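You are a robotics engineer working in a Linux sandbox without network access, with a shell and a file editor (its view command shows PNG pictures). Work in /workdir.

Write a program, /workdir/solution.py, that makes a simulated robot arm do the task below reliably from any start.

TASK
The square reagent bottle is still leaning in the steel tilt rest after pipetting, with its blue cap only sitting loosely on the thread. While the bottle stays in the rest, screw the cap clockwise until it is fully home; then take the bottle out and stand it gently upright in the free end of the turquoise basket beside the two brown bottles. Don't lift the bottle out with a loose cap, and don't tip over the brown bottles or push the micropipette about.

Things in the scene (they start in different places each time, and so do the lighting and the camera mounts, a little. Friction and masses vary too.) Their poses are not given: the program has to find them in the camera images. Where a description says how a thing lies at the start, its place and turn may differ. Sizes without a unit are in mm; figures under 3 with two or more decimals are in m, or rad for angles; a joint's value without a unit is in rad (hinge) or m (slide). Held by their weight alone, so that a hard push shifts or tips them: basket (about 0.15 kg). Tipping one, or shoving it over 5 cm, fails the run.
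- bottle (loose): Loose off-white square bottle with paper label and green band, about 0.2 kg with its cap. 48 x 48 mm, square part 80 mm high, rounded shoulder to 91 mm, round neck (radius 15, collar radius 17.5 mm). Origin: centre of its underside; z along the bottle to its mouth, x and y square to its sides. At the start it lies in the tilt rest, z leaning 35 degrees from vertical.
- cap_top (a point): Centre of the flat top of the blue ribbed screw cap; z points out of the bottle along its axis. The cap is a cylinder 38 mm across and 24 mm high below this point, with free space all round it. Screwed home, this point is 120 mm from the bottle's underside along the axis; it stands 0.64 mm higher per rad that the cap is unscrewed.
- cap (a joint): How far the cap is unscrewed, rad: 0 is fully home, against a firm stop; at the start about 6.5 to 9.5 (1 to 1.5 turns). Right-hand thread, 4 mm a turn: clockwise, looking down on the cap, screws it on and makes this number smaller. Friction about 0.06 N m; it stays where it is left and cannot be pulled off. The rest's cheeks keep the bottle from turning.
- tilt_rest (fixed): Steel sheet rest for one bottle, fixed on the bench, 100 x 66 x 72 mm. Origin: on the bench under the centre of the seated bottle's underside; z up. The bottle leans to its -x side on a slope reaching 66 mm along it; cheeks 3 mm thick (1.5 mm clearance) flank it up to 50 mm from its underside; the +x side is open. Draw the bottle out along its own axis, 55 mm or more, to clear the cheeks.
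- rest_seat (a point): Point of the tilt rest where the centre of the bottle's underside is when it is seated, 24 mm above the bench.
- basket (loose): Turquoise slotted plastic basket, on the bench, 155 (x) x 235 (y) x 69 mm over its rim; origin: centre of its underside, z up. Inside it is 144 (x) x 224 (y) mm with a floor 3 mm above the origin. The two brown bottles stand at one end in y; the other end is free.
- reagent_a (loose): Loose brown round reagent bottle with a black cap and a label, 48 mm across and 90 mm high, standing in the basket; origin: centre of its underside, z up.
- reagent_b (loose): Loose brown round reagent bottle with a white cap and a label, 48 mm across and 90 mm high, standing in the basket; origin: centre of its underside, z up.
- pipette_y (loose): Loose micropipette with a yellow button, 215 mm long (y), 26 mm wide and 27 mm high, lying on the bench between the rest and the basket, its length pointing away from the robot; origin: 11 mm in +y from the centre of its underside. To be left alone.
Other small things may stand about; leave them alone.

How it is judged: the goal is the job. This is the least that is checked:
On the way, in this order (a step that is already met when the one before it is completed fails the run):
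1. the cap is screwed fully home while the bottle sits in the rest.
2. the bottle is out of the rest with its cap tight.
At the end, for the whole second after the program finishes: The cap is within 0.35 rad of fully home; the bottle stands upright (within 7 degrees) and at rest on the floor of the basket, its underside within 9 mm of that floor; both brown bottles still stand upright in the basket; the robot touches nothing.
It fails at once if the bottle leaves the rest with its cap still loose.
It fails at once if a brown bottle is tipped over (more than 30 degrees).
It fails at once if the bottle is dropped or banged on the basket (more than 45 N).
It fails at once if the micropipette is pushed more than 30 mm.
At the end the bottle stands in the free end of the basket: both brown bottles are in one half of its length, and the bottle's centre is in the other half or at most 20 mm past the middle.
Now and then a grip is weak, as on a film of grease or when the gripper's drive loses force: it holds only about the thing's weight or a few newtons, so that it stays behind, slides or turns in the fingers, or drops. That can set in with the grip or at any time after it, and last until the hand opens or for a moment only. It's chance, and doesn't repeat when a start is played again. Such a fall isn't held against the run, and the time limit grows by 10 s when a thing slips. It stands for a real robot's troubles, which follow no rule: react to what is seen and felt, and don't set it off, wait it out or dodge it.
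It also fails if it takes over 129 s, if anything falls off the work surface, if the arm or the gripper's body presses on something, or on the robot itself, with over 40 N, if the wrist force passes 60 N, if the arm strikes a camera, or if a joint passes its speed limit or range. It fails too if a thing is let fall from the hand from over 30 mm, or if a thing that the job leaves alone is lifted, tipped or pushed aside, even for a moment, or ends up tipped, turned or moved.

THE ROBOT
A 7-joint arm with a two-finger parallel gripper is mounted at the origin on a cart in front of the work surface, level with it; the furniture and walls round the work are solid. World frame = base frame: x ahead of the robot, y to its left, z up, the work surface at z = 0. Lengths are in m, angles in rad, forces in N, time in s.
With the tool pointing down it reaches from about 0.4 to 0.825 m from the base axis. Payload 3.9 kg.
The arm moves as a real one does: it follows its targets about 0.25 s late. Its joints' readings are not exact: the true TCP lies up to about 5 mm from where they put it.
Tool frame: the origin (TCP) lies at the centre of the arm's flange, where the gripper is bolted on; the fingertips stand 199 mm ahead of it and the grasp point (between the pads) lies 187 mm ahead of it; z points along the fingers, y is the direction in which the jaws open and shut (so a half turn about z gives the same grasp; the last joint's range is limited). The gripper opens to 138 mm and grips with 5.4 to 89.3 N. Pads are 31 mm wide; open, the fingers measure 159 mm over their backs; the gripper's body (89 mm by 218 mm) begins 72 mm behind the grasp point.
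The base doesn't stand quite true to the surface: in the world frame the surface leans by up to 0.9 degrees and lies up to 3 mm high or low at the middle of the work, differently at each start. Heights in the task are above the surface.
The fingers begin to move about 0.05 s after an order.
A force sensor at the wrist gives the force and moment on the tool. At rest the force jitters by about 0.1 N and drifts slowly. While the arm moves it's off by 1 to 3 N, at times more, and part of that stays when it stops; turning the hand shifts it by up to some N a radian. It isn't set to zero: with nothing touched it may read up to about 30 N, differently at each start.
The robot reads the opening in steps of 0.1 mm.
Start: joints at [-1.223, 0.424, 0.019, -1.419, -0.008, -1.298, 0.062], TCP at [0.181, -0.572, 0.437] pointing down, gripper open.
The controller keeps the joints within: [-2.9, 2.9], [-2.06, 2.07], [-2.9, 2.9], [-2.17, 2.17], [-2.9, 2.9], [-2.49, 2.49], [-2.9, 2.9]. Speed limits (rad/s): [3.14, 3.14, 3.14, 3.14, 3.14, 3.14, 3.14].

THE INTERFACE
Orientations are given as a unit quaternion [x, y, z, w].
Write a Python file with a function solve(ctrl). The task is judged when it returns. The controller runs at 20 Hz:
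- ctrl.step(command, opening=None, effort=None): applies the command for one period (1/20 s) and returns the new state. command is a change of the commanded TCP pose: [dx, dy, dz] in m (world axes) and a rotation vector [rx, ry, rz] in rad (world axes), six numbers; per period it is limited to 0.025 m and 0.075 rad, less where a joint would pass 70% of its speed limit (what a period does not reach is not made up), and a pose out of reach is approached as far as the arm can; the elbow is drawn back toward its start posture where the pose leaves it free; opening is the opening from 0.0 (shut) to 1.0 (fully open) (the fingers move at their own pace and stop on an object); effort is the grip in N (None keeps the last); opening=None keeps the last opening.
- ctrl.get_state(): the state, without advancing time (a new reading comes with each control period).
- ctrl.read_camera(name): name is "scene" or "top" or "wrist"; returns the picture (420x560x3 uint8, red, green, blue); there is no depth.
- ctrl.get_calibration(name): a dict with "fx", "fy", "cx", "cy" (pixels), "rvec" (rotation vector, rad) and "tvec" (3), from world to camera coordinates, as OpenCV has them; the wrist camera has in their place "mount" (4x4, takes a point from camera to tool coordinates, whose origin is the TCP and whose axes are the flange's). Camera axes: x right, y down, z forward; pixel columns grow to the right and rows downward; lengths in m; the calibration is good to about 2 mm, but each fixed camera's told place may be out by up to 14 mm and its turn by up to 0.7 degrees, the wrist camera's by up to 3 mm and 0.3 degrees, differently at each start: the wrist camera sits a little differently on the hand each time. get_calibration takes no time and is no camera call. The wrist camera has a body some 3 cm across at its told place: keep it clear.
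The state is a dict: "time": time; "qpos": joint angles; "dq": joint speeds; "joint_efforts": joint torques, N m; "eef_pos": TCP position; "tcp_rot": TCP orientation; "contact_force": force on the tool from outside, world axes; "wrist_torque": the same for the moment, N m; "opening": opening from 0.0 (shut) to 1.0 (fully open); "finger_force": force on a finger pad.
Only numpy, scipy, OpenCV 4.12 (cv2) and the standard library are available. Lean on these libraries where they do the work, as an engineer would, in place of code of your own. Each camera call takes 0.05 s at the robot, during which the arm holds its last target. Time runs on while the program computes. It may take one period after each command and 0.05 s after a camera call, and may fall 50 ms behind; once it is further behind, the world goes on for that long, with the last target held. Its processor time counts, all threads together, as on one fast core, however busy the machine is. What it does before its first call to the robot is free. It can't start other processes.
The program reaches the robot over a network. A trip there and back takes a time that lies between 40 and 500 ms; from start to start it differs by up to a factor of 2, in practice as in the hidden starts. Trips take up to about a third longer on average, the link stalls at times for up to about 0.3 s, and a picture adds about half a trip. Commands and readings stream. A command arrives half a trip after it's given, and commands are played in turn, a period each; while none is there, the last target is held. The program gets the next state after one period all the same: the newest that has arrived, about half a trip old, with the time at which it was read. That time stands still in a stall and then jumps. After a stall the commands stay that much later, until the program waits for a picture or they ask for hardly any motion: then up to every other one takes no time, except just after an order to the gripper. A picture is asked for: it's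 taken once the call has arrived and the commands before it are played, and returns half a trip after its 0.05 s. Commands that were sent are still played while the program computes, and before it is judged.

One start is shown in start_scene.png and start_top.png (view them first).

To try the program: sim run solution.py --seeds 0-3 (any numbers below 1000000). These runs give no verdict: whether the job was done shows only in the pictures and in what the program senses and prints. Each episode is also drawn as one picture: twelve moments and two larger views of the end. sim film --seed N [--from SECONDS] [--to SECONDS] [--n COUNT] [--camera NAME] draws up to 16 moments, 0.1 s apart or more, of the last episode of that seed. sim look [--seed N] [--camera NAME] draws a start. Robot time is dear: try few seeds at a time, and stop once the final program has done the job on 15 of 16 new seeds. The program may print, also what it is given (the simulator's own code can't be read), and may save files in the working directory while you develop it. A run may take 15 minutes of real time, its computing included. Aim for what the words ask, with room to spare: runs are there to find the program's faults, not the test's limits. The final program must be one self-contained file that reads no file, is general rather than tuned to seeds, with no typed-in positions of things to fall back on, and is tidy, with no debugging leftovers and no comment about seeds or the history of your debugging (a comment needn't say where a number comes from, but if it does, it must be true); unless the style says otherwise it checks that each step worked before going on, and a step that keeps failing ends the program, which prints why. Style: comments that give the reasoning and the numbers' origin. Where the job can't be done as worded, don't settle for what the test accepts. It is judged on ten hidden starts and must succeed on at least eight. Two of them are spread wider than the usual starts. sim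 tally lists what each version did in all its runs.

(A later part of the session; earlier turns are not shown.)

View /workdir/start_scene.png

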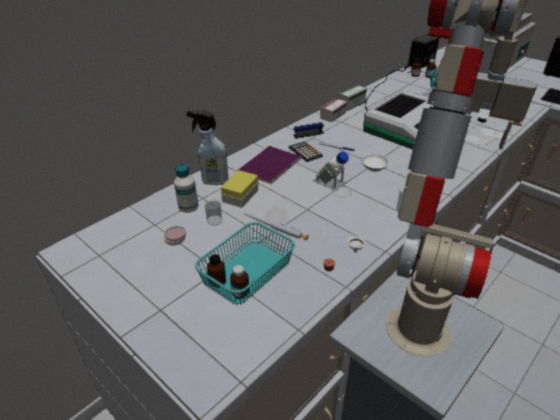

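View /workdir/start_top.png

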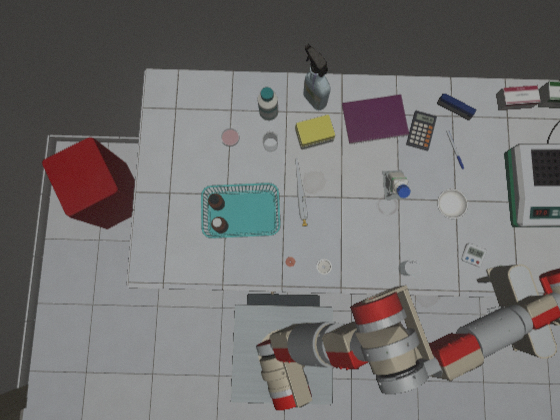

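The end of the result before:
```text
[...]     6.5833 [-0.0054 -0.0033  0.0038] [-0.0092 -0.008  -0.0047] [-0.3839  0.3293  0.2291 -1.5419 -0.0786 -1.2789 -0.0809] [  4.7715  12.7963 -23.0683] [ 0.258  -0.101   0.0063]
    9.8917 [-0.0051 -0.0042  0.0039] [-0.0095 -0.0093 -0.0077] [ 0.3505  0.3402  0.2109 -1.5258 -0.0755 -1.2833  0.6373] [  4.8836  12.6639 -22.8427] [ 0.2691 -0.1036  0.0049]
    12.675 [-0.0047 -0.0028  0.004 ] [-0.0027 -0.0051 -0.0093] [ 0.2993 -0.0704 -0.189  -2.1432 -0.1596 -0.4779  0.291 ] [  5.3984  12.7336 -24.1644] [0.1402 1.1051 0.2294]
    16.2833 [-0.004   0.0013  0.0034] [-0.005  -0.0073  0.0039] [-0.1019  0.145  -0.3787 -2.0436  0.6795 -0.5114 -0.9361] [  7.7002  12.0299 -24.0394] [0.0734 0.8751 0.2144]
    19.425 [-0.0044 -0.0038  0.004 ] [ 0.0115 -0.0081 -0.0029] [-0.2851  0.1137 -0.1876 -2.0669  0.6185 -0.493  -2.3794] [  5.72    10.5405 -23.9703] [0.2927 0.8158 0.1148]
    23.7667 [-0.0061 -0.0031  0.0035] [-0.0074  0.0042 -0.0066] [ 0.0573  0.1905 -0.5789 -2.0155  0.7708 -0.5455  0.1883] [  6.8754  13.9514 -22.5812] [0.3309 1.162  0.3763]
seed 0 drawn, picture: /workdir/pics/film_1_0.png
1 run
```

```bash
cd /workdir; python3 -c "
import cv2,numpy as np,pickle
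cal,log,pics=pickle.load(open('d/probe.pk','rb'))
im=[p[1][...,::-1] for p in pics[3:]]
cv2.imwrite('m.png',np.vstack([np.hstack(im[0:3]),np.hstack(im[3:6]),np.hstack(im[6:9])]))
np.set_printoptions(precision=4,suppress=True,linewidth=200)
for c,s in log[:60]: print(c[:3],s['time'],s['eef_pos'],s['contact_force'],s['wrist_torque'])
for c,s in log[-90:-50]: print(s['time'],s['opening'],s['finger_force'])
"
```

View /workdir/m.png

```text
[0.0091 0.0075 0.0002] 1.6417 [ 0.1858 -0.5686  0.4335] [  7.3166  13.5256 -22.8984] [ 0.4428 -0.0277  0.128 ]
[0.0091 0.0075 0.0002] 1.6833 [ 0.1858 -0.5686  0.4335] [  7.2073  13.6897 -22.9622] [ 0.4588 -0.033   0.1237]
[0.0091 0.0075 0.0002] 1.7417 [ 0.1858 -0.5686  0.4335] [  7.2252  13.6249 -22.8541] [ 0.4493 -0.0282  0.1193]
[0.0091 0.0075 0.0002] 1.7833 [ 0.1858 -0.5686  0.4335] [  7.078   13.6217 -23.0256] [ 0.449  -0.016   0.1265]
[0.0091 0.0075 0.0002] 1.8417 [ 0.1858 -0.5686  0.4335] [  7.2171  13.6126 -22.9708] [ 0.4525 -0.0249  0.1295]
[0.0091 0.0075 0.0002] 1.8917 [ 0.1858 -0.5686  0.4335] [  7.3311  13.6473 -22.9465] [ 0.4479 -0.0374  0.1266]
[0.0091 0.0075 0.0002] 1.9417 [ 0.1858 -0.5686  0.4335] [  7.3302  13.6548 -23.0346] [ 0.4648 -0.0188  0.1339]
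[0.0091 0.0075 0.0002] 1.9833 [ 0.1858 -0.5686  0.4335] [  7.3209  13.5586 -23.0199] [ 0.4537 -0.0227  0.1228]
[0.0091 0.0075 0.0002] 2.0333 [ 0.1858 -0.5686  0.4335] [  7.3309  13.6787 -23.0094] [ 0.4581 -0.0171  0.1309]
[0.0091 0.0075 0.0002] 2.0917 [ 0.1859 -0.5685  0.4338] [  7.2168  13.6294 -24.1939] [ 0.4474 -0.0103  0.1175]
[0.0091 0.0075 0.0002] 2.1417 [ 0.1858 -0.5679  0.4353] [  6.8859  14.2403 -23.1171] [ 0.4659 -0.0228  0.137 ]
[0.0091 0.0075 0.0002] 2.1917 [ 0.1855 -0.5663  0.4368] [  6.3992  12.4799 -22.3283] [ 0.3517 -0.0052  0.1315]
[0.0091 0.0075 0.0002] 2.2333 [ 0.1862 -0.5629  0.4374] [  5.1948  13.7632 -23.0858] [0.442  0.1256 0.1247]
[0.0091 0.0075 0.0002] 2.2833 [ 0.1904 -0.5574  0.4384] [  4.395   13.9542 -22.0694] [0.3925 0.2582 0.1377]
[0.0091 0.0075 0.0002] 2.3333 [ 0.2001 -0.5506  0.4386] [  4.1151  14.6091 -22.7173] [0.377  0.2991 0.1275]
[0.0091 0.0075 0.0002] 2.3917 [ 0.2152 -0.5418  0.4385] [  5.5071  12.432  -23.6506] [0.4256 0.0246 0.1302]
[0.0091 0.0075 0.0002] 2.4333 [ 0.2271 -0.5349  0.4384] [  6.6943  13.75   -24.3756] [0.4078 0.0605 0.1888]
[0.0091 0.0075 0.0002] 2.4917 [ 0.2432 -0.5248  0.4384] [  5.123   13.5565 -24.4414] [0.4007 0.0347 0.1144]
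[0.0091 0.0075 0.0002] 2.5417 [ 0.2554 -0.5159  0.4389] [  9.6802  15.5609 -22.8243] [ 0.6505 -0.4737  0.1393]
[0.0091 0.0075 0.0002] 2.5917 [ 0.2629 -0.5087  0.4392] [  5.6506  13.699  -23.1373] [ 0.4513 -0.0058  0.1201]
[0.0091 0.0075 0.0002] 2.6417 [ 0.27   -0.5019  0.4395] [  6.6642  13.7041 -23.2351] [ 0.4401 -0.0068  0.1048]
[0.0091 0.0075 0.0002] 2.6833 [ 0.2763 -0.4962  0.4397] [  6.0499  13.8107 -24.0361] [0.415  0.0321 0.1076]
[0.0091 0.0075 0.0002] 2.7333 [ 0.2842 -0.4892  0.44  ] [  7.1581  14.517  -24.7447] [0.432  0.0186 0.1216]
[0.0091 0.0075 0.0002] 2.775 [ 0.291  -0.4832  0.4402] [  7.1391  14.5693 -24.714 ] [0.4245 0.0141 0.1267]
[0.0091 0.0075 0.0002] 2.8417 [ 0.3025 -0.4735  0.4405] [  5.9653  13.3692 -22.9909] [0.4015 0.0211 0.1073]
[0.0091 0.0075 0.0002] 2.8917 [ 0.3114 -0.4659  0.4407] [  6.2135  12.461  -22.3928] [0.4105 0.0065 0.1049]
[0.0091 0.0075 0.0002] 2.9333 [ 0.3191 -0.4595  0.4409] [  6.7008  14.653  -22.8515] [ 0.4328 -0.0253  0.102 ]
[0.0091 0.0075 0.0002] 2.9833 [ 0.3283 -0.4518  0.4412] [  6.1967  12.594  -22.6885] [0.4037 0.014  0.1073]
[0.0091 0.0075 0.0002] 3.0417 [ 0.3392 -0.4427  0.4415] [  6.1005  13.8655 -21.7507] [ 0.3962 -0.0084  0.1068]
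[0. 0. 0.] 3.0917 [ 0.3486 -0.4348  0.4417] [  6.3115  15.6259 -22.6359] [0.3972 0.0221 0.1008]
[0. 0. 0.] 3.1417 [ 0.358  -0.4269  0.4419] [  5.9596  13.6127 -22.9506] [0.3689 0.0082 0.0979]
[0. 0. 0.] 3.1833 [ 0.3659 -0.4203  0.4421] [  5.8746  13.0254 -23.6469] [ 0.3892 -0.01    0.0928]
[0. 0. 0.] 3.2333 [ 0.3755 -0.4124  0.4423] [  7.0186  12.8476 -23.457 ] [ 0.3651 -0.019   0.0908]
[0. 0. 0.] 3.2917 [ 0.3864 -0.4027  0.4423] [  6.5331  13.3062 -23.6162] [ 0.3796 -0.0092  0.0996]
[0. 0. 0.] 3.3417 [ 0.3957 -0.3942  0.4423] [  6.3952  12.3306 -23.79  ] [ 0.3707 -0.0087  0.085 ]
[0. 0. 0.] 3.3917 [ 0.4046 -0.3854  0.4424] [  5.0542  12.9886 -22.5084] [ 0.3653 -0.019   0.0828]
[0. 0. 0.] 3.4417 [ 0.4132 -0.3764  0.4423] [  6.343   14.2762 -22.1044] [ 0.4236 -0.0814  0.0843]
[0. 0. 0.] 3.4917 [ 0.4211 -0.3681  0.4428] [  6.1442  15.08   -24.5097] [ 0.4244 -0.0153  0.0887]
[0. 0. 0.] 3.5417 [ 0.4285 -0.3607  0.4439] [  7.2989  14.8998 -24.5433] [ 0.4923 -0.0773  0.0763]
[0. 0. 0.] 3.5833 [ 0.4336 -0.3564  0.4445] [  7.3022  15.5664 -22.9842] [ 0.536  -0.1588  0.0802]
[0. 0. 0.] 3.6333 [ 0.4377 -0.354   0.4447] [  6.1782  14.2005 -24.2887] [ 0.4318 -0.0976  0.078 ]
[0. 0. 0.] 3.6917 [ 0.441  -0.3528  0.4448] [  5.6308  13.0213 -22.9093] [0.3295 0.0005 0.0757]
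[0. 0. 0.] 3.7417 [ 0.4435 -0.3515  0.4447] [  6.2224  14.1532 -23.3762] [ 0.4307 -0.0732  0.0831]
[0. 0. 0.] 3.7917 [ 0.4449 -0.351   0.4445] [  6.7498  14.2425 -23.0258] [ 0.4433 -0.1053  0.0734]
[0. 0. 0.] 3.8333 [ 0.4451 -0.3514  0.4443] [  6.3612  13.7648 -22.8943] [ 0.3982 -0.0551  0.0681]
[0. 0. 0.] 3.8917 [ 0.4448 -0.3524  0.4441] [  5.8981  13.5211 -23.4345] [ 0.3437 -0.0194  0.072 ]
[0. 0. 0.] 3.9417 [ 0.4446 -0.353   0.444 ] [  5.4648  14.0161 -23.5071] [ 0.3591 -0.0119  0.0865]
[0. 0. 0.] 3.9917 [ 0.4445 -0.3535  0.4439] [  5.5273  13.9196 -22.853 ] [ 0.3435 -0.0207  0.0813]
[0. 0. 0.] 4.0333 [ 0.4444 -0.3537  0.4439] [  5.438   13.9654 -22.8815] [ 0.3542 -0.0104  0.0748]
[0.0053 0.0105 0.    ] 4.675 [ 0.4448 -0.3535  0.4438] [  5.7436  13.9245 -23.283 ] [ 0.3615 -0.0273  0.0768]
[0.0053 0.0105 0.    ] 4.7417 [ 0.4448 -0.3535  0.4438] [  5.7304  13.8993 -23.1541] [ 0.3542 -0.0249  0.0676]
[0.0053 0.0105 0.    ] 4.7917 [ 0.4448 -0.3535  0.4438] [  5.734   13.8566 -23.1943] [ 0.3662 -0.0226  0.0711]
[0.0053 0.0105 0.    ] 4.8417 [ 0.4448 -0.3535  0.4438] [  5.7619  13.9918 -23.1151] [ 0.3542 -0.0384  0.0732]
[0.0053 0.0105 0.    ] 4.8833 [ 0.4448 -0.3535  0.4438] [  5.727   13.9227 -23.1815] [ 0.3765 -0.0323  0.0859]
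[0.0053 0.0105 0.    ] 4.9417 [ 0.4448 -0.3535  0.4438] [  5.804   13.9272 -23.1322] [ 0.3678 -0.016   0.0783]
[0.0053 0.0105 0.    ] 4.9917 [ 0.4448 -0.3535  0.4438] [  5.8201  13.8333 -23.1565] [ 0.3724 -0.0222  0.0795]
[0.0053 0.0105 0.    ] 5.0417 [ 0.4448 -0.3535  0.4438] [  5.6832  13.7901 -23.1855] [ 0.3594 -0.0202  0.0737]
[0.0053 0.0105 0.    ] 5.0833 [ 0.4448 -0.3535  0.4438] [  5.6151  13.6917 -23.2632] [ 0.3517 -0.0226  0.0779]
[0.0053 0.0105 0.    ] 5.1333 [ 0.445  -0.3533  0.4438] [  5.1572  13.4778 -23.6078] [ 0.3559 -0.0043  0.0675]
[0.0053 0.0105 0.    ] 5.1917 [ 0.4455 -0.3526  0.4438] [  4.9324  12.3807 -23.0679] [0.3202 0.0296 0.0537]
18.7333 0.40021805494984736 0.0
18.7833 0.40021805494984736 0.0
18.825 0.40021805494984736 0.0
18.875 0.40021805494984736 0.0
18.925 0.40021805494984736 0.0
18.9833 0.40021805494984736 0.0
19.0333 0.40021805494984736 0.0
19.0833 0.40021805494984736 0.0
19.125 0.40021805494984736 0.0
19.1833 0.40021805494984736 0.0
19.2333 0.40021805494984736 0.0
19.275 0.40021805494984736 0.0
19.325 0.40021805494984736 0.0
19.3833 0.40021805494984736 0.0
19.425 0.40021805494984736 0.0
20.075 0.40021805494984736 0.0
20.1333 0.40021805494984736 0.0
20.1833 0.40021805494984736 0.0
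20.2167 0.40021805494984736 0.0
20.2667 0.40021805494984736 0.0
20.3333 0.40021805494984736 0.0
20.3833 0.40021805494984736 0.0
20.425 0.40021805494984736 0.0
20.475 0.3771478412559965 0.0
20.5333 0.29188835586567813 0.0
20.575 0.21766245093763625 0.0
20.6333 0.10532054077627562 0.0
20.6833 0.03711295246402093 0.0
20.7333 0.013039686000872219 0.0
20.7833 0.005015263846489315 0.0
20.8333 0.0030091583078935887 0.0
20.8833 0.0030091583078935887 0.0
20.9333 0.0030091583078935887 0.0
20.9833 0.0030091583078935887 0.0
21.025 0.0030091583078935887 0.0
21.0833 0.0030091583078935887 0.0
21.125 0.0030091583078935887 0.0
21.1833 0.0030091583078935887 0.0
21.225 0.0030091583078935887 0.0
21.2833 0.0030091583078935887 0.0
```

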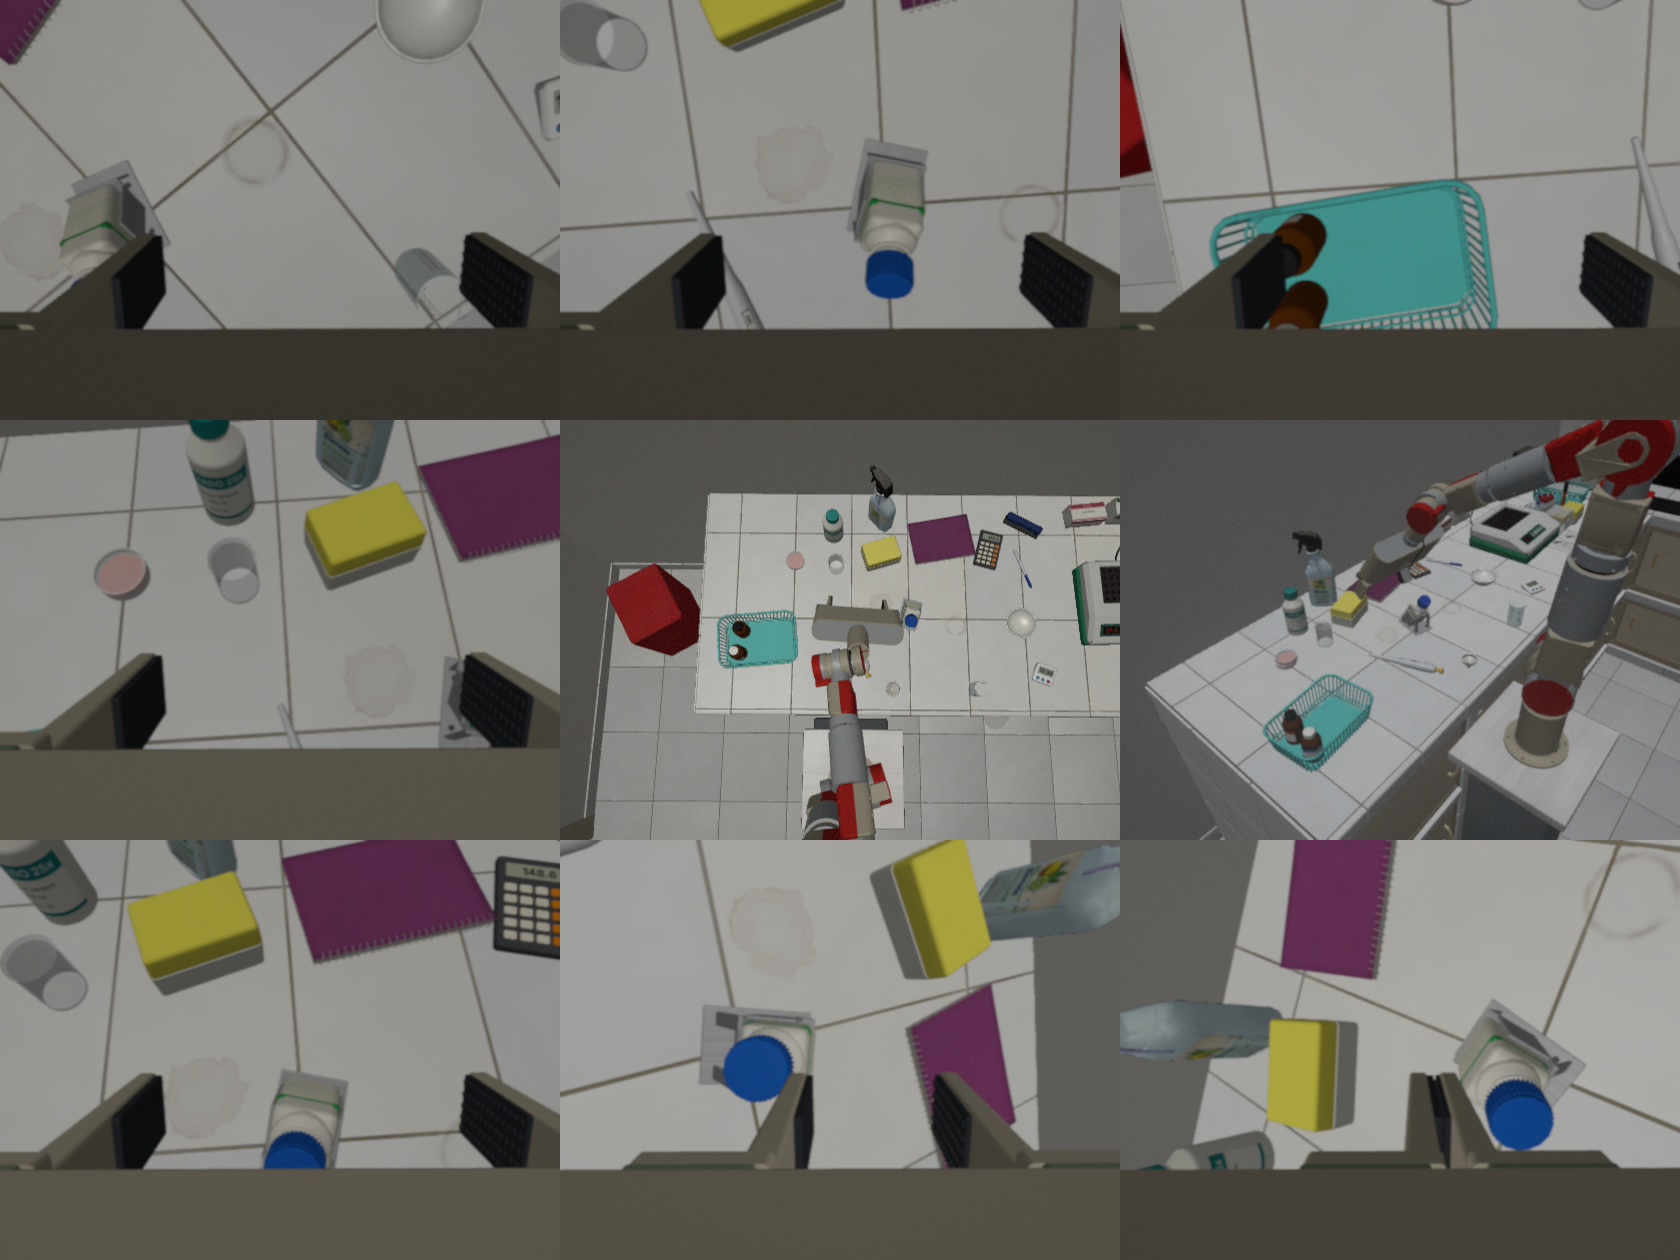

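```bash
cd /workdir; cat > fitk.py <<'E'
import numpy as np,pickle
from scipy.spatial.transform import Rotation as R
from scipy.optimize import least_squares
np.set_printoptions(precision=4,suppress=True,linewidth=200)
cal,log,pics=pickle.load(open('d/probe.pk','rb'))
q=np.array([s['qpos'] for c,s in log]);P=np.array([s['eef_pos'] for c,s in log]);Q=R.from_quat([s['tcp_rot'] for c,s in log])
import itertools
best=[]
for sg in itertools.product([1,-1],repeat=7):
  for base in ('zyzyzyz','zyxyxyx'):
    ax=[np.eye(3)['xyz'.index(a)]*s for a,s in zip(base,sg)]
    M=R.identity(len(q))
    for i in range(7): M=M*R.from_rotvec(q[:,i:i+1]*ax[i])
    E=M.inv()*Q; m=E.mean()
    best.append(((E*m.inv()).magnitude().std()+(E*m.inv()).magnitude().mean(),sg,base,m.as_matrix()))
best.sort(key=lambda b:b[0])
for b in best[:3]: print(b)
_,sg,base,m=best[0]
ax=[np.eye(3)['xyz'.index(a)]*s for a,s in zip(base,sg)]
M=R.identity(len(q));A=[np.tile(np.eye(3),(len(q),1,1))]
for i in range(7):
    M=M*R.from_rotvec(q[:,i:i+1]*ax[i]);A.append(M.as_matrix())
A=np.concatenate(A,2).reshape(-1,24)
x,res,rk,sv=np.linalg.lstsq(A,P.ravel(),rcond=1e-7)
print(x.reshape(8,3),np.abs(A@x-P.ravel()).max(),rk)
E
python3 fitk.py
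```

View /workdir/pics/film_1_0.png

```text
(np.float64(3.316622867667682e-16), (1, 1, 1, -1, 1, -1, 1), 'zyzyzyz', array([[-1., -0.,  0.],
       [ 0., -1., -0.],
       [ 0.,  0.,  1.]]))
(np.float64(0.42786065360972175), (1, -1, 1, -1, 1, -1, 1), 'zyzyzyz', array([[-0.9355,  0.0127,  0.3531],
       [-0.006 , -0.9998,  0.0201],
       [ 0.3533,  0.0167,  0.9354]]))
(np.float64(0.5679211113200264), (1, -1, 1, 1, -1, -1, -1), 'zyxyxyx', array([[ 0.5724, -0.05  , -0.8184],
       [-0.1395, -0.9895, -0.0371],
       [-0.808 ,  0.1354, -0.5734]]))
[[-0.      0.      0.117 ]
 [-0.      0.0328  0.117 ]
 [ 0.      0.0328  0.2509]
 [-0.     -0.0285  0.251 ]
 [ 0.     -0.0285  0.2031]
 [ 0.     -0.0207  0.2031]
 [ 0.     -0.0207  0.0721]
 [ 0.     -0.      0.0721]] 6.661338147750939e-16 17
```

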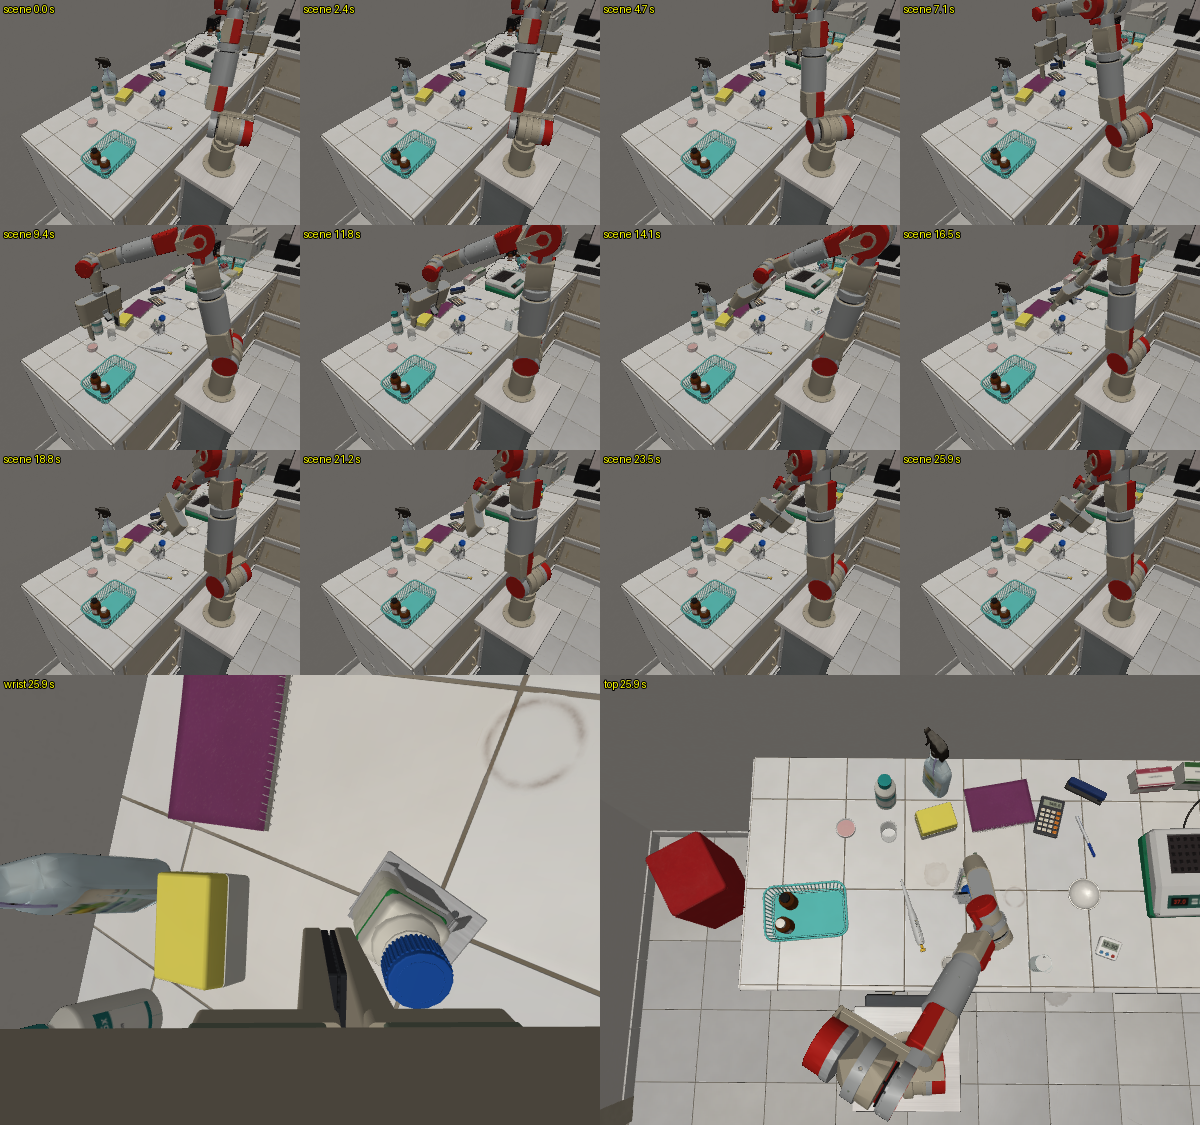

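```bash
cd /workdir; mkdir -p lk; for s in $(seq 0 39); do f=$(sim look --seed $s --camera top | awk '{print $2}'); mv $f lk/t$s.png; done
cat > dist.py <<'E'
import cv2,numpy as np,pickle
cal,log,pics=pickle.load(open('d/probe.pk','rb'))
c=cal['top'];Rm=cv2.Rodrigues(c['rvec'])[0];C=-Rm.T@c['tvec'];print(C, -cv2.Rodrigues(cal['scene']['rvec'])[0].T@cal['scene']['tvec'])
def bp(u,v,z):
    d=Rm.T@np.array([(u-c['cx'])/c['fx'],(v-c['cy'])/c['fy'],1]);return C+d*(z-C[2])/d[2]
ref=cv2.imread('lk/t0.png');sift=cv2.SIFT_create();mask=np.zeros((420,560),np.uint8);mask[60:150,130:]=255;mask[150:295,440:]=255;mask[60:300,120:160]=255
k0,d0=sift.detectAndCompute(ref,mask);crops=[]
for s in range(40):
    im=cv2.imread(f'lk/t{s}.png');k,d=sift.detectAndCompute(im,None)
    m=cv2.BFMatcher(crossCheck=True).match(d,d0)
    H,_=cv2.estimateAffinePartial2D(np.float32([k[x.queryIdx].pt for x in m]),np.float32([k0[x.trainIdx].pt for x in m]))
    w=cv2.warpAffine(im,H,(560,420));hsv=cv2.cvtColor(w,cv2.COLOR_BGR2HSV)
    b=cv2.inRange(hsv,(100,150,60),(125,255,255));b[:140]=0;b[:,445:]=0
    n,l,st,ce=cv2.connectedComponentsWithStats(b);i=1+st[1:,4].argmax()
    t=cv2.inRange(hsv,(80,100,80),(95,255,255));n,l,st2,ce2=cv2.connectedComponentsWithStats(t);j=1+st2[1:,4].argmax()
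    p=bp(*ce[i],0.12);print(s,p.round(3),np.hypot(*p[:2]).round(3),st[i,4],bp(*ce2[j],0.01).round(3))
    crops.append(w[120:300,130:470])
cv2.imwrite('m.png',np.vstack([np.hstack(crops[i*5:i*5+5]) for i in range(8)]))
E
python3 dist.py
```

View /workdir/m.png

```text
[0.22785551 0.01315859 1.45777875] [-0.22118819  0.73254995  0.92085352]
0 [ 0.488 -0.177  0.12 ] 0.519 123 [0.437 0.292 0.01 ]
1 [0.358 0.297 0.12 ] 0.466 120 [ 0.526 -0.1    0.01 ]
2 [ 0.341 -0.299  0.12 ] 0.453 120 [0.541 0.197 0.01 ]
3 [0.47  0.188 0.12 ] 0.506 114 [ 0.511 -0.148  0.01 ]
4 [ 0.434 -0.263  0.12 ] 0.508 120 [0.542 0.298 0.01 ]
5 [0.511 0.112 0.12 ] 0.523 118 [ 0.445 -0.245  0.01 ]
6 [ 0.402 -0.252  0.12 ] 0.475 4 [0.522 0.219 0.01 ]
7 [0.46  0.267 0.12 ] 0.532 126 [ 0.443 -0.318  0.01 ]
8 [ 0.463 -0.209  0.12 ] 0.508 113 [0.458 0.112 0.01 ]
9 [0.563 0.152 0.12 ] 0.583 113 [ 0.55  -0.252  0.01 ]
10 [ 0.43  -0.185  0.12 ] 0.468 97 [0.445 0.26  0.01 ]
11 [ 0.513 -0.287  0.12 ] 0.588 116 [0.429 0.144 0.01 ]
12 [0.504 0.18  0.12 ] 0.536 118 [ 0.466 -0.107  0.01 ]
13 [0.534 0.187 0.12 ] 0.566 83 [ 0.53  -0.149  0.01 ]
14 [0.525 0.316 0.12 ] 0.613 112 [ 0.446 -0.315  0.01 ]
15 [ 0.502 -0.268  0.12 ] 0.569 97 [0.474 0.099 0.01 ]
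16 [0.498 0.212 0.12 ] 0.542 114 [ 0.56  -0.192  0.01 ]
17 [ 0.55  -0.295  0.12 ] 0.624 5 [0.499 0.129 0.01 ]
18 [0.509 0.259 0.12 ] 0.571 112 [ 0.586 -0.235  0.01 ]
Traceback (most recent call last):
  File "/workdir/dist.py", line 14, in <module>
    n,l,st,ce=cv2.connectedComponentsWithStats(b);i=1+st[1:,4].argmax()
                                                      ~~~~~~~~~~~~~~~^^
ValueError: attempt to get argmax of an empty sequence
```

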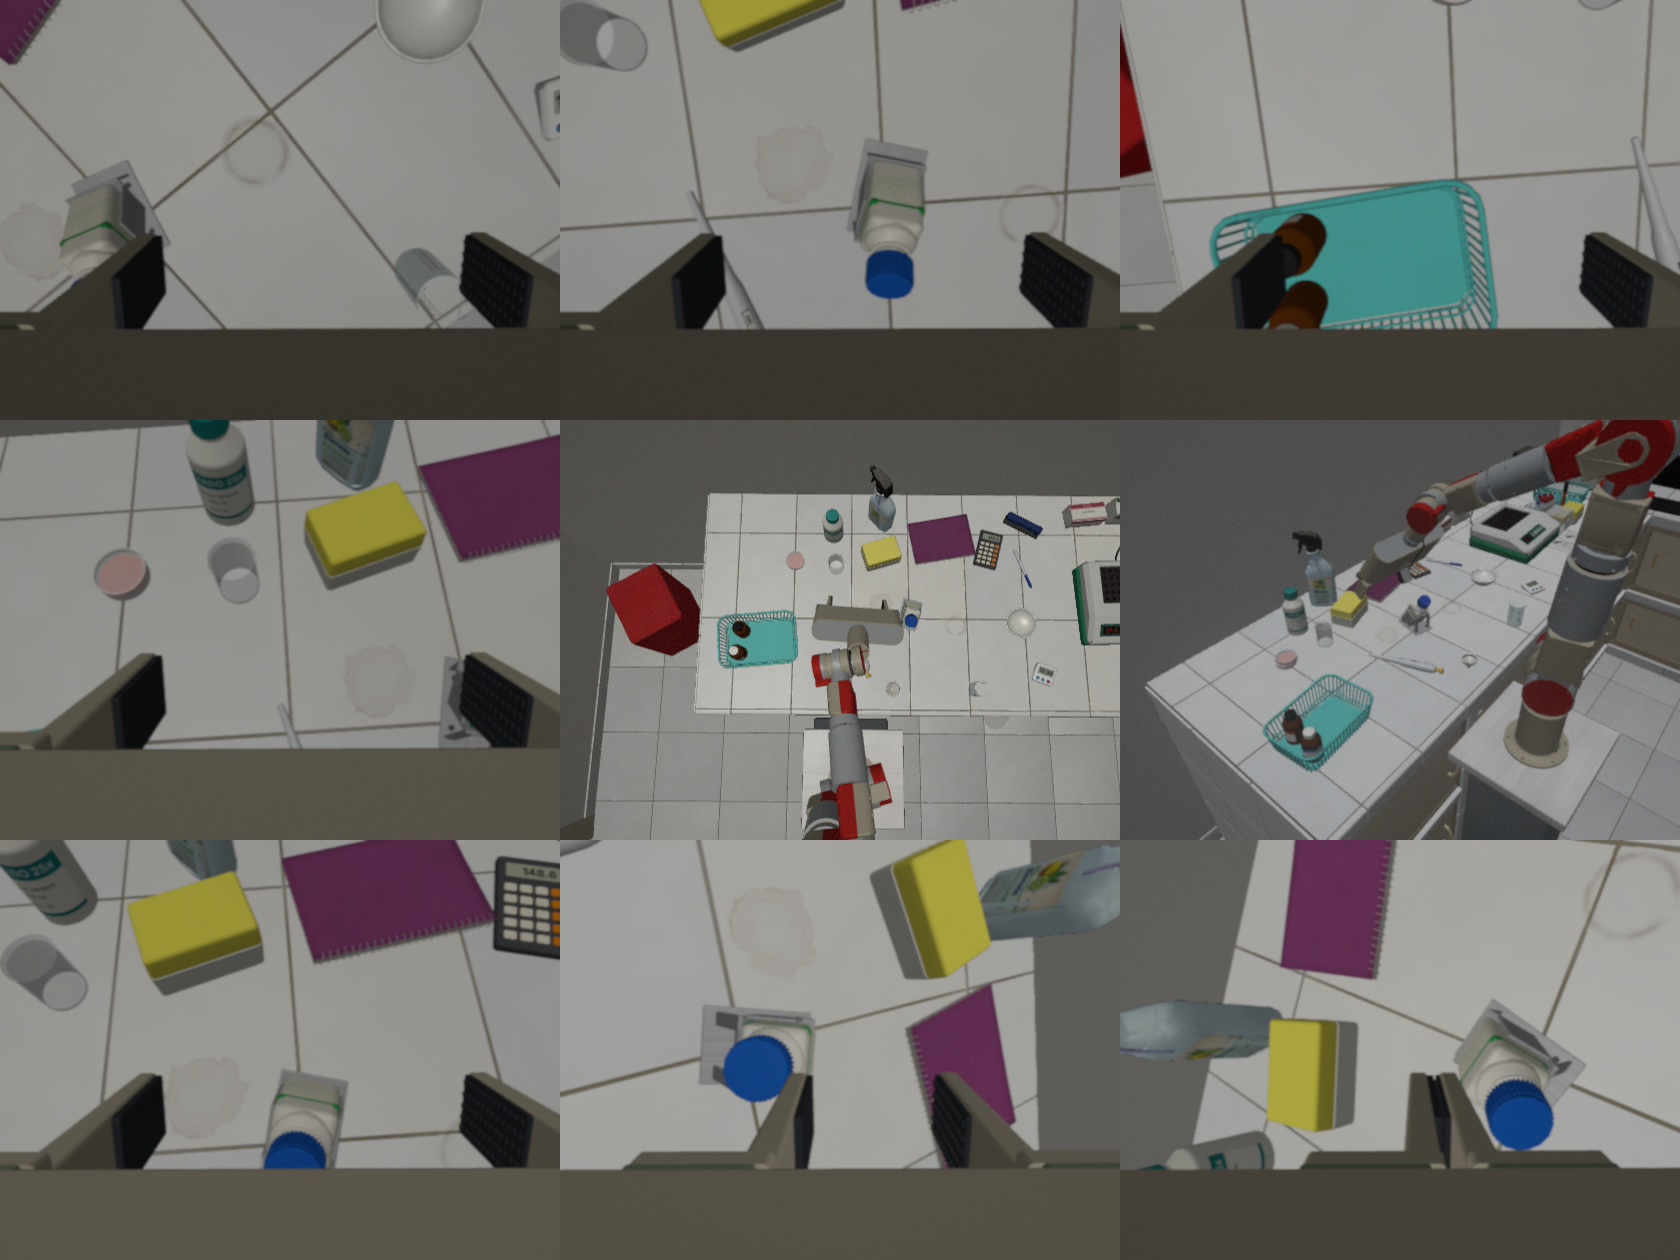

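```bash
cd /workdir; sed -i 's/(100,150,60),(125,255,255)/(100,110,30),(125,255,255)/' dist.py; python3 dist.py
```

View /workdir/m.png

```text
[0.22785551 0.01315859 1.45777875] [-0.22118819  0.73254995  0.92085352]
0 [ 0.488 -0.177  0.12 ] 0.519 129 [0.437 0.292 0.01 ]
1 [0.358 0.297 0.12 ] 0.465 132 [ 0.526 -0.1    0.01 ]
2 [ 0.341 -0.299  0.12 ] 0.453 129 [0.541 0.197 0.01 ]
3 [0.47  0.188 0.12 ] 0.506 122 [ 0.511 -0.148  0.01 ]
4 [ 0.434 -0.263  0.12 ] 0.508 134 [0.542 0.298 0.01 ]
5 [0.511 0.112 0.12 ] 0.523 127 [ 0.445 -0.245  0.01 ]
6 [ 0.4   -0.246  0.12 ] 0.469 114 [0.522 0.219 0.01 ]
7 [0.46  0.267 0.12 ] 0.532 141 [ 0.443 -0.318  0.01 ]
8 [ 0.462 -0.208  0.12 ] 0.507 124 [0.458 0.112 0.01 ]
9 [0.563 0.152 0.12 ] 0.583 121 [ 0.55  -0.252  0.01 ]
10 [ 0.431 -0.185  0.12 ] 0.469 120 [0.445 0.26  0.01 ]
11 [ 0.512 -0.287  0.12 ] 0.587 133 [0.429 0.144 0.01 ]
12 [0.504 0.18  0.12 ] 0.535 131 [ 0.466 -0.107  0.01 ]
13 [0.535 0.185 0.12 ] 0.566 116 [ 0.53  -0.149  0.01 ]
14 [0.525 0.316 0.12 ] 0.613 124 [ 0.446 -0.315  0.01 ]
15 [ 0.502 -0.268  0.12 ] 0.569 125 [0.474 0.099 0.01 ]
16 [0.498 0.212 0.12 ] 0.541 130 [ 0.56  -0.192  0.01 ]
17 [ 0.546 -0.286  0.12 ] 0.616 113 [0.499 0.129 0.01 ]
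18 [0.508 0.26  0.12 ] 0.571 124 [ 0.586 -0.235  0.01 ]
19 [0.475 0.275 0.12 ] 0.549 106 [ 0.538 -0.206  0.01 ]
20 [0.538 0.094 0.12 ] 0.546 128 [ 0.455 -0.278  0.01 ]
21 [ 0.443 -0.265  0.12 ] 0.516 128 [0.436 0.291 0.01 ]
22 [0.511 0.266 0.12 ] 0.577 126 [ 0.47  -0.346  0.01 ]
23 [ 0.482 -0.14   0.12 ] 0.502 123 [0.506 0.166 0.01 ]
24 [0.44  0.212 0.12 ] 0.488 126 [ 0.512 -0.281  0.01 ]
25 [ 0.375 -0.274  0.12 ] 0.464 116 [0.527 0.217 0.01 ]
26 [ 0.382 -0.253  0.12 ] 0.458 124 [0.417 0.239 0.01 ]
27 [0.566 0.144 0.12 ] 0.584 127 [ 0.443 -0.34   0.01 ]
28 [ 0.46  -0.073  0.12 ] 0.466 131 [0.406 0.28  0.01 ]
29 [ 0.351 -0.256  0.12 ] 0.435 132 [0.498 0.22  0.01 ]
30 [ 0.363 -0.263  0.12 ] 0.449 132 [0.491 0.227 0.01 ]
31 [0.505 0.225 0.12 ] 0.553 126 [ 0.568 -0.306  0.01 ]
32 [0.37  0.226 0.12 ] 0.434 135 [ 0.5   -0.333  0.01 ]
33 [0.394 0.283 0.12 ] 0.485 130 [ 0.571 -0.278  0.01 ]
34 [ 0.428 -0.308  0.12 ] 0.527 119 [0.476 0.248 0.01 ]
35 [0.466 0.078 0.12 ] 0.473 103 [ 0.455 -0.329  0.01 ]
36 [ 0.518 -0.142  0.12 ] 0.537 119 [0.481 0.182 0.01 ]
37 [0.514 0.12  0.12 ] 0.528 124 [ 0.453 -0.255  0.01 ]
38 [ 0.404 -0.293  0.12 ] 0.499 129 [0.477 0.083 0.01 ]
39 [0.418 0.191 0.12 ] 0.46 132 [ 0.491 -0.163  0.01 ]
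```

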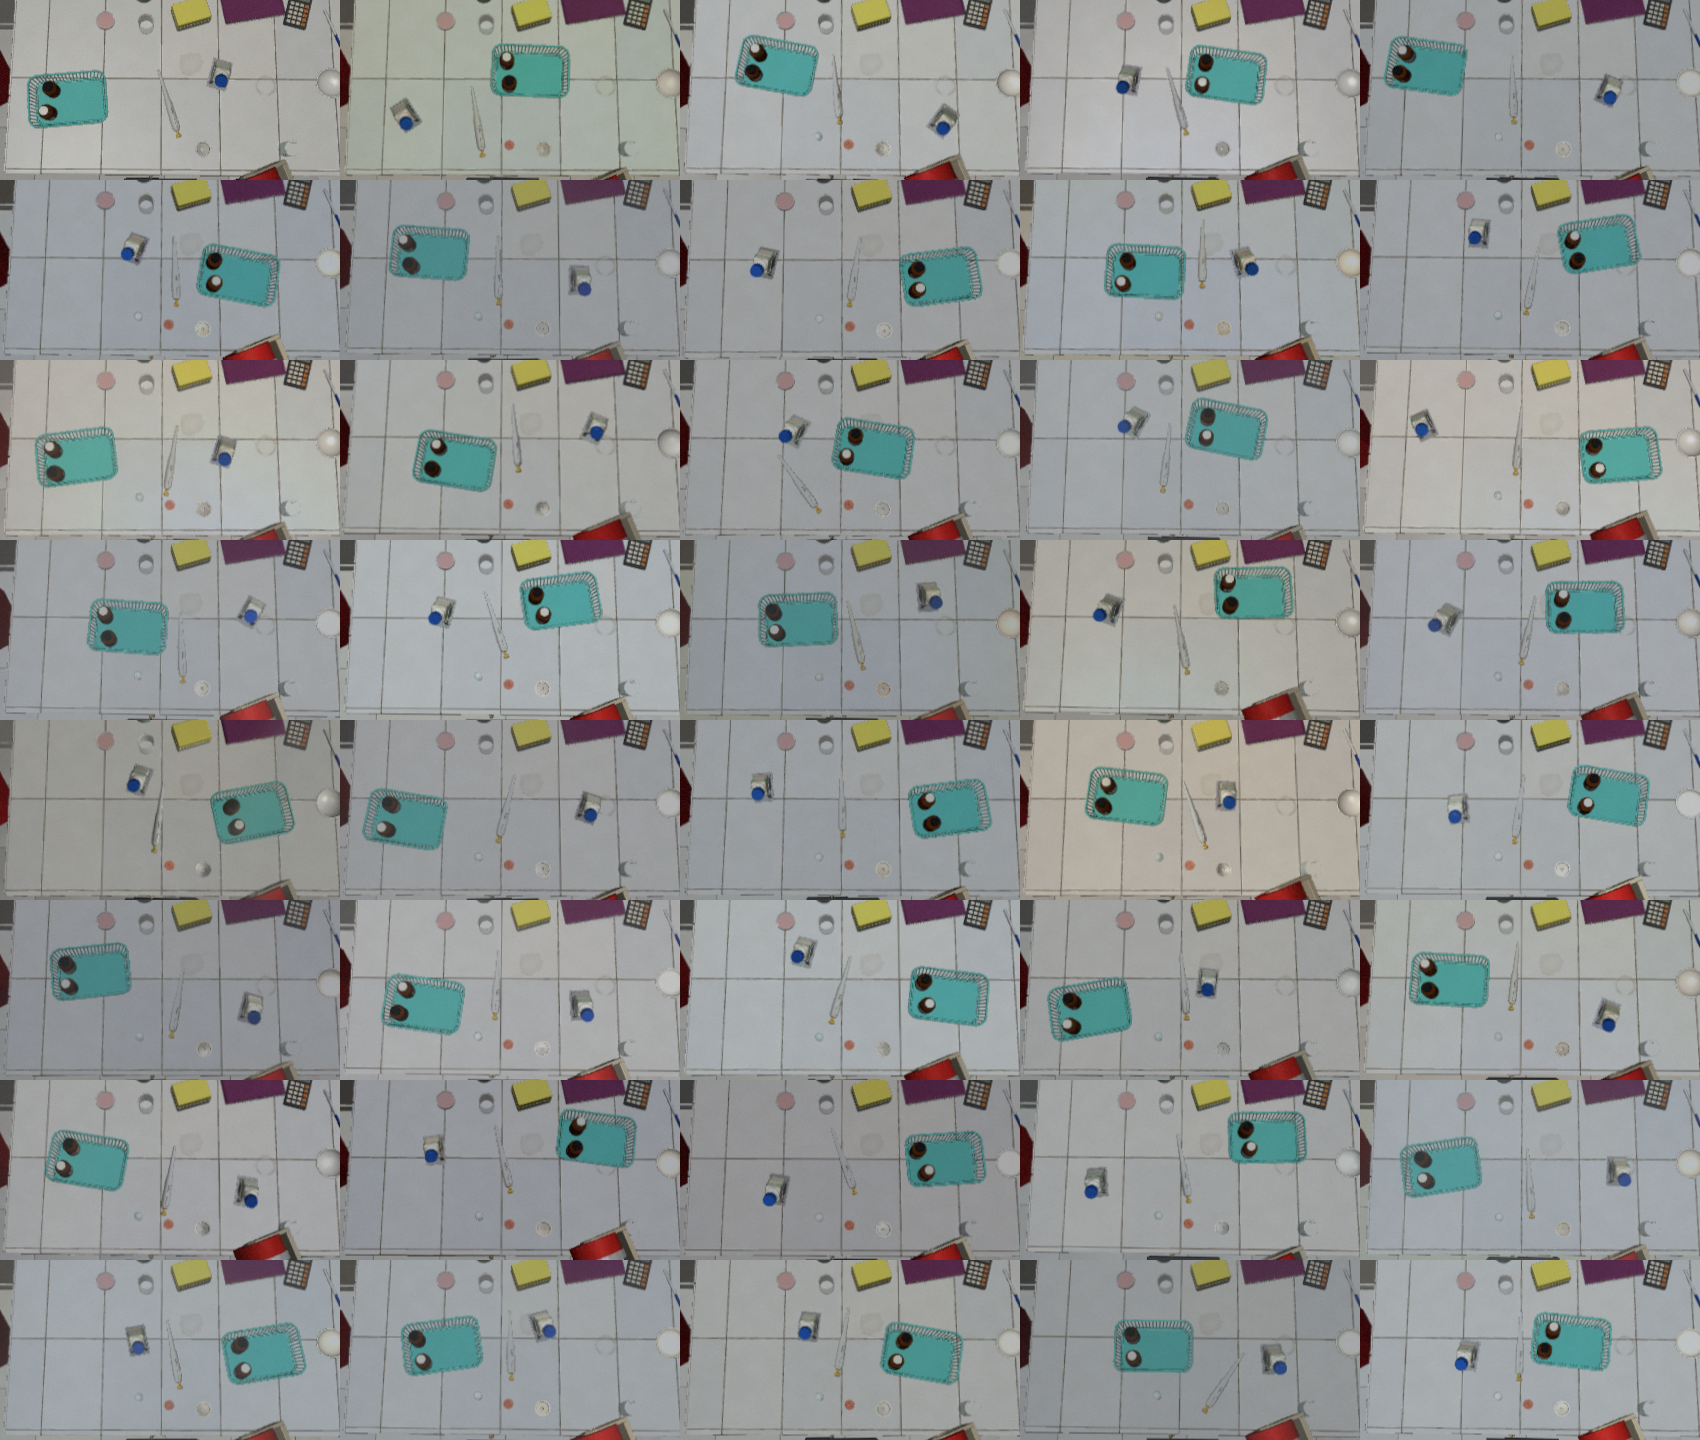

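```bash
cd /workdir; python3 -c "import matplotlib; print(matplotlib.__version__)"; cat > kin.py <<'E'
import numpy as np
from scipy.spatial.transform import Rotation as R
Q0=np.array([-1.223, 0.424, 0.019, -1.419, -0.008, -1.298, 0.062])
AX=np.array([[0,0,1],[0,1,0],[0,0,1],[0,-1,0],[0,0,1],[0,-1,0],[0,0,1.]])
OFF=np.array([[0,0,.234],[0,.0656,0],[0,0,.5019],[0,-.057,0],[0,0,.4062],[0,-.0414,0],[0,0,.1442]])
LIM=np.array([2.9,2.06,2.9,2.17,2.9,2.49,2.9])
def fk(q):
    M=np.eye(3);p=np.zeros(3);ps=[];zs=[]
    Rs=R.from_rotvec(AX*q[:,None]).as_matrix()
    for i in range(7):
        p=p+M@OFF[i];ps.append(p);zs.append(M@AX[i]);M=M@Rs[i]
    ps=np.array(ps);zs=np.array(zs)
    return p,M@np.diag([-1,-1,1.]),np.vstack([np.cross(zs,p-ps).T,zs.T])
def ik(q,p,M,k,it=3):
    for i in range(it):
        a,B,J=fk(q);e=np.r_[p-a,R.from_matrix(M@B.T).as_rotvec()]
        Jp=np.linalg.pinv(J);q=q+Jp@e+((np.eye(7)-Jp@J)@(Q0-q)*k if i==0 else 0)
    return q
E
cat > a.py <<'E'
from kin import *
import pickle
np.set_printoptions(precision=4,suppress=True,linewidth=200)
cal,log,pics=pickle.load(open('d/probe.pk','rb'))
print(fk(log[100][1]['qpos'])[0]-log[100][1]['eef_pos'])
ends=[i for i in range(len(log)) if not log[i][0].any() and (i+1==len(log) or log[i+1][0].any())]
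for k in (0,0.02,0.05,0.1,0.3,1):
    q=Q0.copy();p,M,_=fk(q);print('k',k)
    for i,(c,s) in enumerate(log):
        p=p+c[:3];M=R.from_rotvec(c[3:]).as_matrix()@M;q=ik(q,p,M,k)
        if i in ends: print(s['qpos']-q,s['eef_pos']-p,(R.from_quat(s['tcp_rot'])*R.from_matrix(M).inv()).as_rotvec(),s['dq'].round(2) if k==0 else '')
E
python3 a.py
```

```text
[ 0.0001 -0.      0.    ]
k 0
[ 0.0597  0.0077 -0.0807  0.012   0.0232  0.0016 -0.0252] [-0.0004 -0.0001 -0.0003] [-0.0021  0.001   0.0012] [ 0.04  0.01 -0.07  0.02  0.03 -0.01 -0.02]
[ 0.1689  0.0151 -0.2239  0.0351  0.0627  0.0036 -0.0676] [-0.0002  0.0003 -0.0003] [-0.0019  0.0006  0.0023] [ 0.06  0.02 -0.09  0.02  0.04 -0.   -0.03]
[ 0.3346  0.0196 -0.4506  0.0708  0.1275  0.0103 -0.1366] [-0.     -0.0007 -0.0003] [-0.0022 -0.0007 -0.0007] [ 0.06  0.01 -0.08  0.02  0.03 -0.   -0.03]
[ 0.5208  0.0627 -0.4777  0.0493 -0.1482 -0.0003  0.1406] [ 0.0004  0.0007 -0.0002] [-0.0006  0.0035  0.0006] [-0.01 -0.01  0.   -0.02 -0.    0.02 -0.01]
[ 0.3133  0.0547 -0.3325  0.046   0.0959 -0.0302 -0.0853] [ 0.0012  0.0048 -0.0008] [-0.0029  0.0013  0.0138] [-0.06  0.01 -0.04  0.02 -0.09 -0.04 -0.29]
[ 0.2524  0.0409 -0.2732  0.0417  0.0591 -0.0193 -0.0519] [ 0.0008 -0.0002 -0.0002] [ 0.001  -0.0002 -0.0017] [-0.01 -0.01  0.01 -0.01 -0.    0.   -0.02]
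[ 0.3561  0.0814 -0.4065  0.0556  0.1585 -0.0549 -0.1358] [-0.0009  0.0004 -0.0007] [-0.0025  0.0005  0.0052] [ 0.    0.01 -0.01  0.01  0.   -0.01  0.03]
k 0.02
[ 0.063   0.0081 -0.0851  0.0127  0.0246  0.0016 -0.0265] [-0.0004 -0.0001 -0.0003] [-0.0021  0.001   0.0012] 
[ 0.1769  0.0156 -0.2346  0.0368  0.0657  0.0038 -0.0707] [-0.0002  0.0003 -0.0003] [-0.0019  0.0006  0.0023] 
[ 0.339   0.0195 -0.4565  0.0717  0.1291  0.0106 -0.1384] [-0.     -0.0007 -0.0003] [-0.0022 -0.0007 -0.0007] 
[ 0.6654  0.0847 -0.6088  0.06   -0.2121  0.0027  0.1958] [ 0.0004  0.0007 -0.0002] [-0.0006  0.0035  0.0006] 
[ 0.5498  0.0877 -0.5866  0.0829  0.1345 -0.045  -0.1249] [ 0.0012  0.0048 -0.0008] [-0.0029  0.0013  0.0138] 
[ 0.5208  0.0757 -0.5602  0.0819  0.0843 -0.0323 -0.0851] [ 0.0008 -0.0002 -0.0002] [ 0.001  -0.0002 -0.0017] 
[ 0.7807  0.1425 -0.8639  0.1219  0.2337 -0.083  -0.2109] [-0.0009  0.0004 -0.0007] [-0.0025  0.0005  0.0052] 
k 0.05
[ 0.0649  0.0083 -0.0878  0.0131  0.0254  0.0017 -0.0273] [-0.0004 -0.0001 -0.0003] [-0.0021  0.001   0.0012] 
[ 0.18    0.0157 -0.2387  0.0374  0.0668  0.0039 -0.072 ] [-0.0002  0.0003 -0.0003] [-0.0019  0.0006  0.0023] 
[ 0.3318  0.0196 -0.4467  0.0703  0.1264  0.0101 -0.1354] [-0.     -0.0007 -0.0003] [-0.0022 -0.0007 -0.0007] 
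[ 0.7605  0.101  -0.6939  0.066  -0.261   0.006   0.2377] [ 0.0004  0.0007 -0.0002] [-0.0006  0.0035  0.0006] 
[ 0.6444  0.0997 -0.6877  0.097   0.1421 -0.0493 -0.1358] [ 0.0012  0.0048 -0.0008] [-0.0029  0.0013  0.0138] 
[ 0.5445  0.0786 -0.5854  0.0853  0.0849 -0.0331 -0.087 ] [ 0.0008 -0.0002 -0.0002] [ 0.001  -0.0002 -0.0017] 
[ 0.7916  0.1439 -0.8755  0.1235  0.2344 -0.0834 -0.2121] [-0.0009  0.0004 -0.0007] [-0.0025  0.0005  0.0052] 
k 0.1
[ 0.0656  0.0084 -0.0887  0.0133  0.0257  0.0017 -0.0276] [-0.0004 -0.0001 -0.0003] [-0.0021  0.001   0.0012] 
[ 0.1808  0.0158 -0.2398  0.0376  0.0671  0.0039 -0.0723] [-0.0002  0.0003 -0.0003] [-0.0019  0.0006  0.0023] 
[ 0.325   0.0198 -0.4376  0.0689  0.124   0.0097 -0.1325] [-0.     -0.0007 -0.0003] [-0.0022 -0.0007 -0.0007] 
[ 0.8106  0.1103 -0.7381  0.0687 -0.2891  0.0082  0.2617] [ 0.0004  0.0007 -0.0002] [-0.0006  0.0035  0.0006] 
[ 0.6756  0.1036 -0.7209  0.1015  0.1436 -0.0505 -0.1388] [ 0.0012  0.0048 -0.0008] [-0.0029  0.0013  0.0138] 
[ 0.5443  0.0786 -0.5853  0.0853  0.0849 -0.0331 -0.087 ] [ 0.0008 -0.0002 -0.0002] [ 0.001  -0.0002 -0.0017] 
[ 0.7928  0.144  -0.8768  0.1237  0.2344 -0.0835 -0.2122] [-0.0009  0.0004 -0.0007] [-0.0025  0.0005  0.0052] 
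k 0.3
[ 0.0657  0.0084 -0.0888  0.0133  0.0257  0.0017 -0.0276] [-0.0004 -0.0001 -0.0003] [-0.0021  0.001   0.0012] 
[ 0.1808  0.0158 -0.2398  0.0376  0.0671  0.0039 -0.0723] [-0.0002  0.0003 -0.0003] [-0.0019  0.0006  0.0023] 
[ 0.3224  0.0198 -0.4341  0.0684  0.123   0.0096 -0.1314] [-0.     -0.0007 -0.0003] [-0.0022 -0.0007 -0.0007] 
[ 0.8249  0.1131 -0.7506  0.0694 -0.2974  0.0089  0.2689] [ 0.0004  0.0007 -0.0002] [-0.0006  0.0035  0.0006] 
[ 0.6826  0.1045 -0.7284  0.1025  0.1439 -0.0508 -0.1394] [ 0.0012  0.0048 -0.0008] [-0.0029  0.0013  0.0138] 
[ 0.5442  0.0786 -0.5851  0.0852  0.0849 -0.0331 -0.087 ] [ 0.0008 -0.0002 -0.0002] [ 0.001  -0.0002 -0.0017] 
[ 0.7929  0.144  -0.8769  0.1237  0.2345 -0.0835 -0.2122] [-0.0009  0.0004 -0.0007] [-0.0025  0.0005  0.0052] 
k 1
[ 0.0657  0.0084 -0.0888  0.0133  0.0257  0.0017 -0.0276] [-0.0004 -0.0001 -0.0003] [-0.0021  0.001   0.0012] 
[ 0.1808  0.0158 -0.2398  0.0376  0.0671  0.0039 -0.0723] [-0.0002  0.0003 -0.0003] [-0.0019  0.0006  0.0023] 
[ 0.3224  0.0198 -0.4341  0.0684  0.123   0.0096 -0.1314] [-0.     -0.0007 -0.0003] [-0.0022 -0.0007 -0.0007] 
[ 0.8249  0.1131 -0.7507  0.0694 -0.2975  0.0089  0.2689] [ 0.0004  0.0007 -0.0002] [-0.0006  0.0035  0.0006] 
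[ 0.6826  0.1045 -0.7284  0.1025  0.1439 -0.0508 -0.1394] [ 0.0012  0.0048 -0.0008] [-0.0029  0.0013  0.0138] 
[ 0.5442  0.0786 -0.5851  0.0852  0.0849 -0.0331 -0.087 ] [ 0.0008 -0.0002 -0.0002] [ 0.001  -0.0002 -0.0017] 
[ 0.7929  0.144  -0.8769  0.1237  0.2345 -0.0835 -0.2122] [-0.0009  0.0004 -0.0007] [-0.0025  0.0005  0.0052] 
Traceback (most recent call last):
  File "<string>", line 1, in <module>
    import matplotlib; print(matplotlib.__version__)
    ^^^^^^^^^^^^^^^^^
ModuleNotFoundError: No module named 'matplotlib'
```

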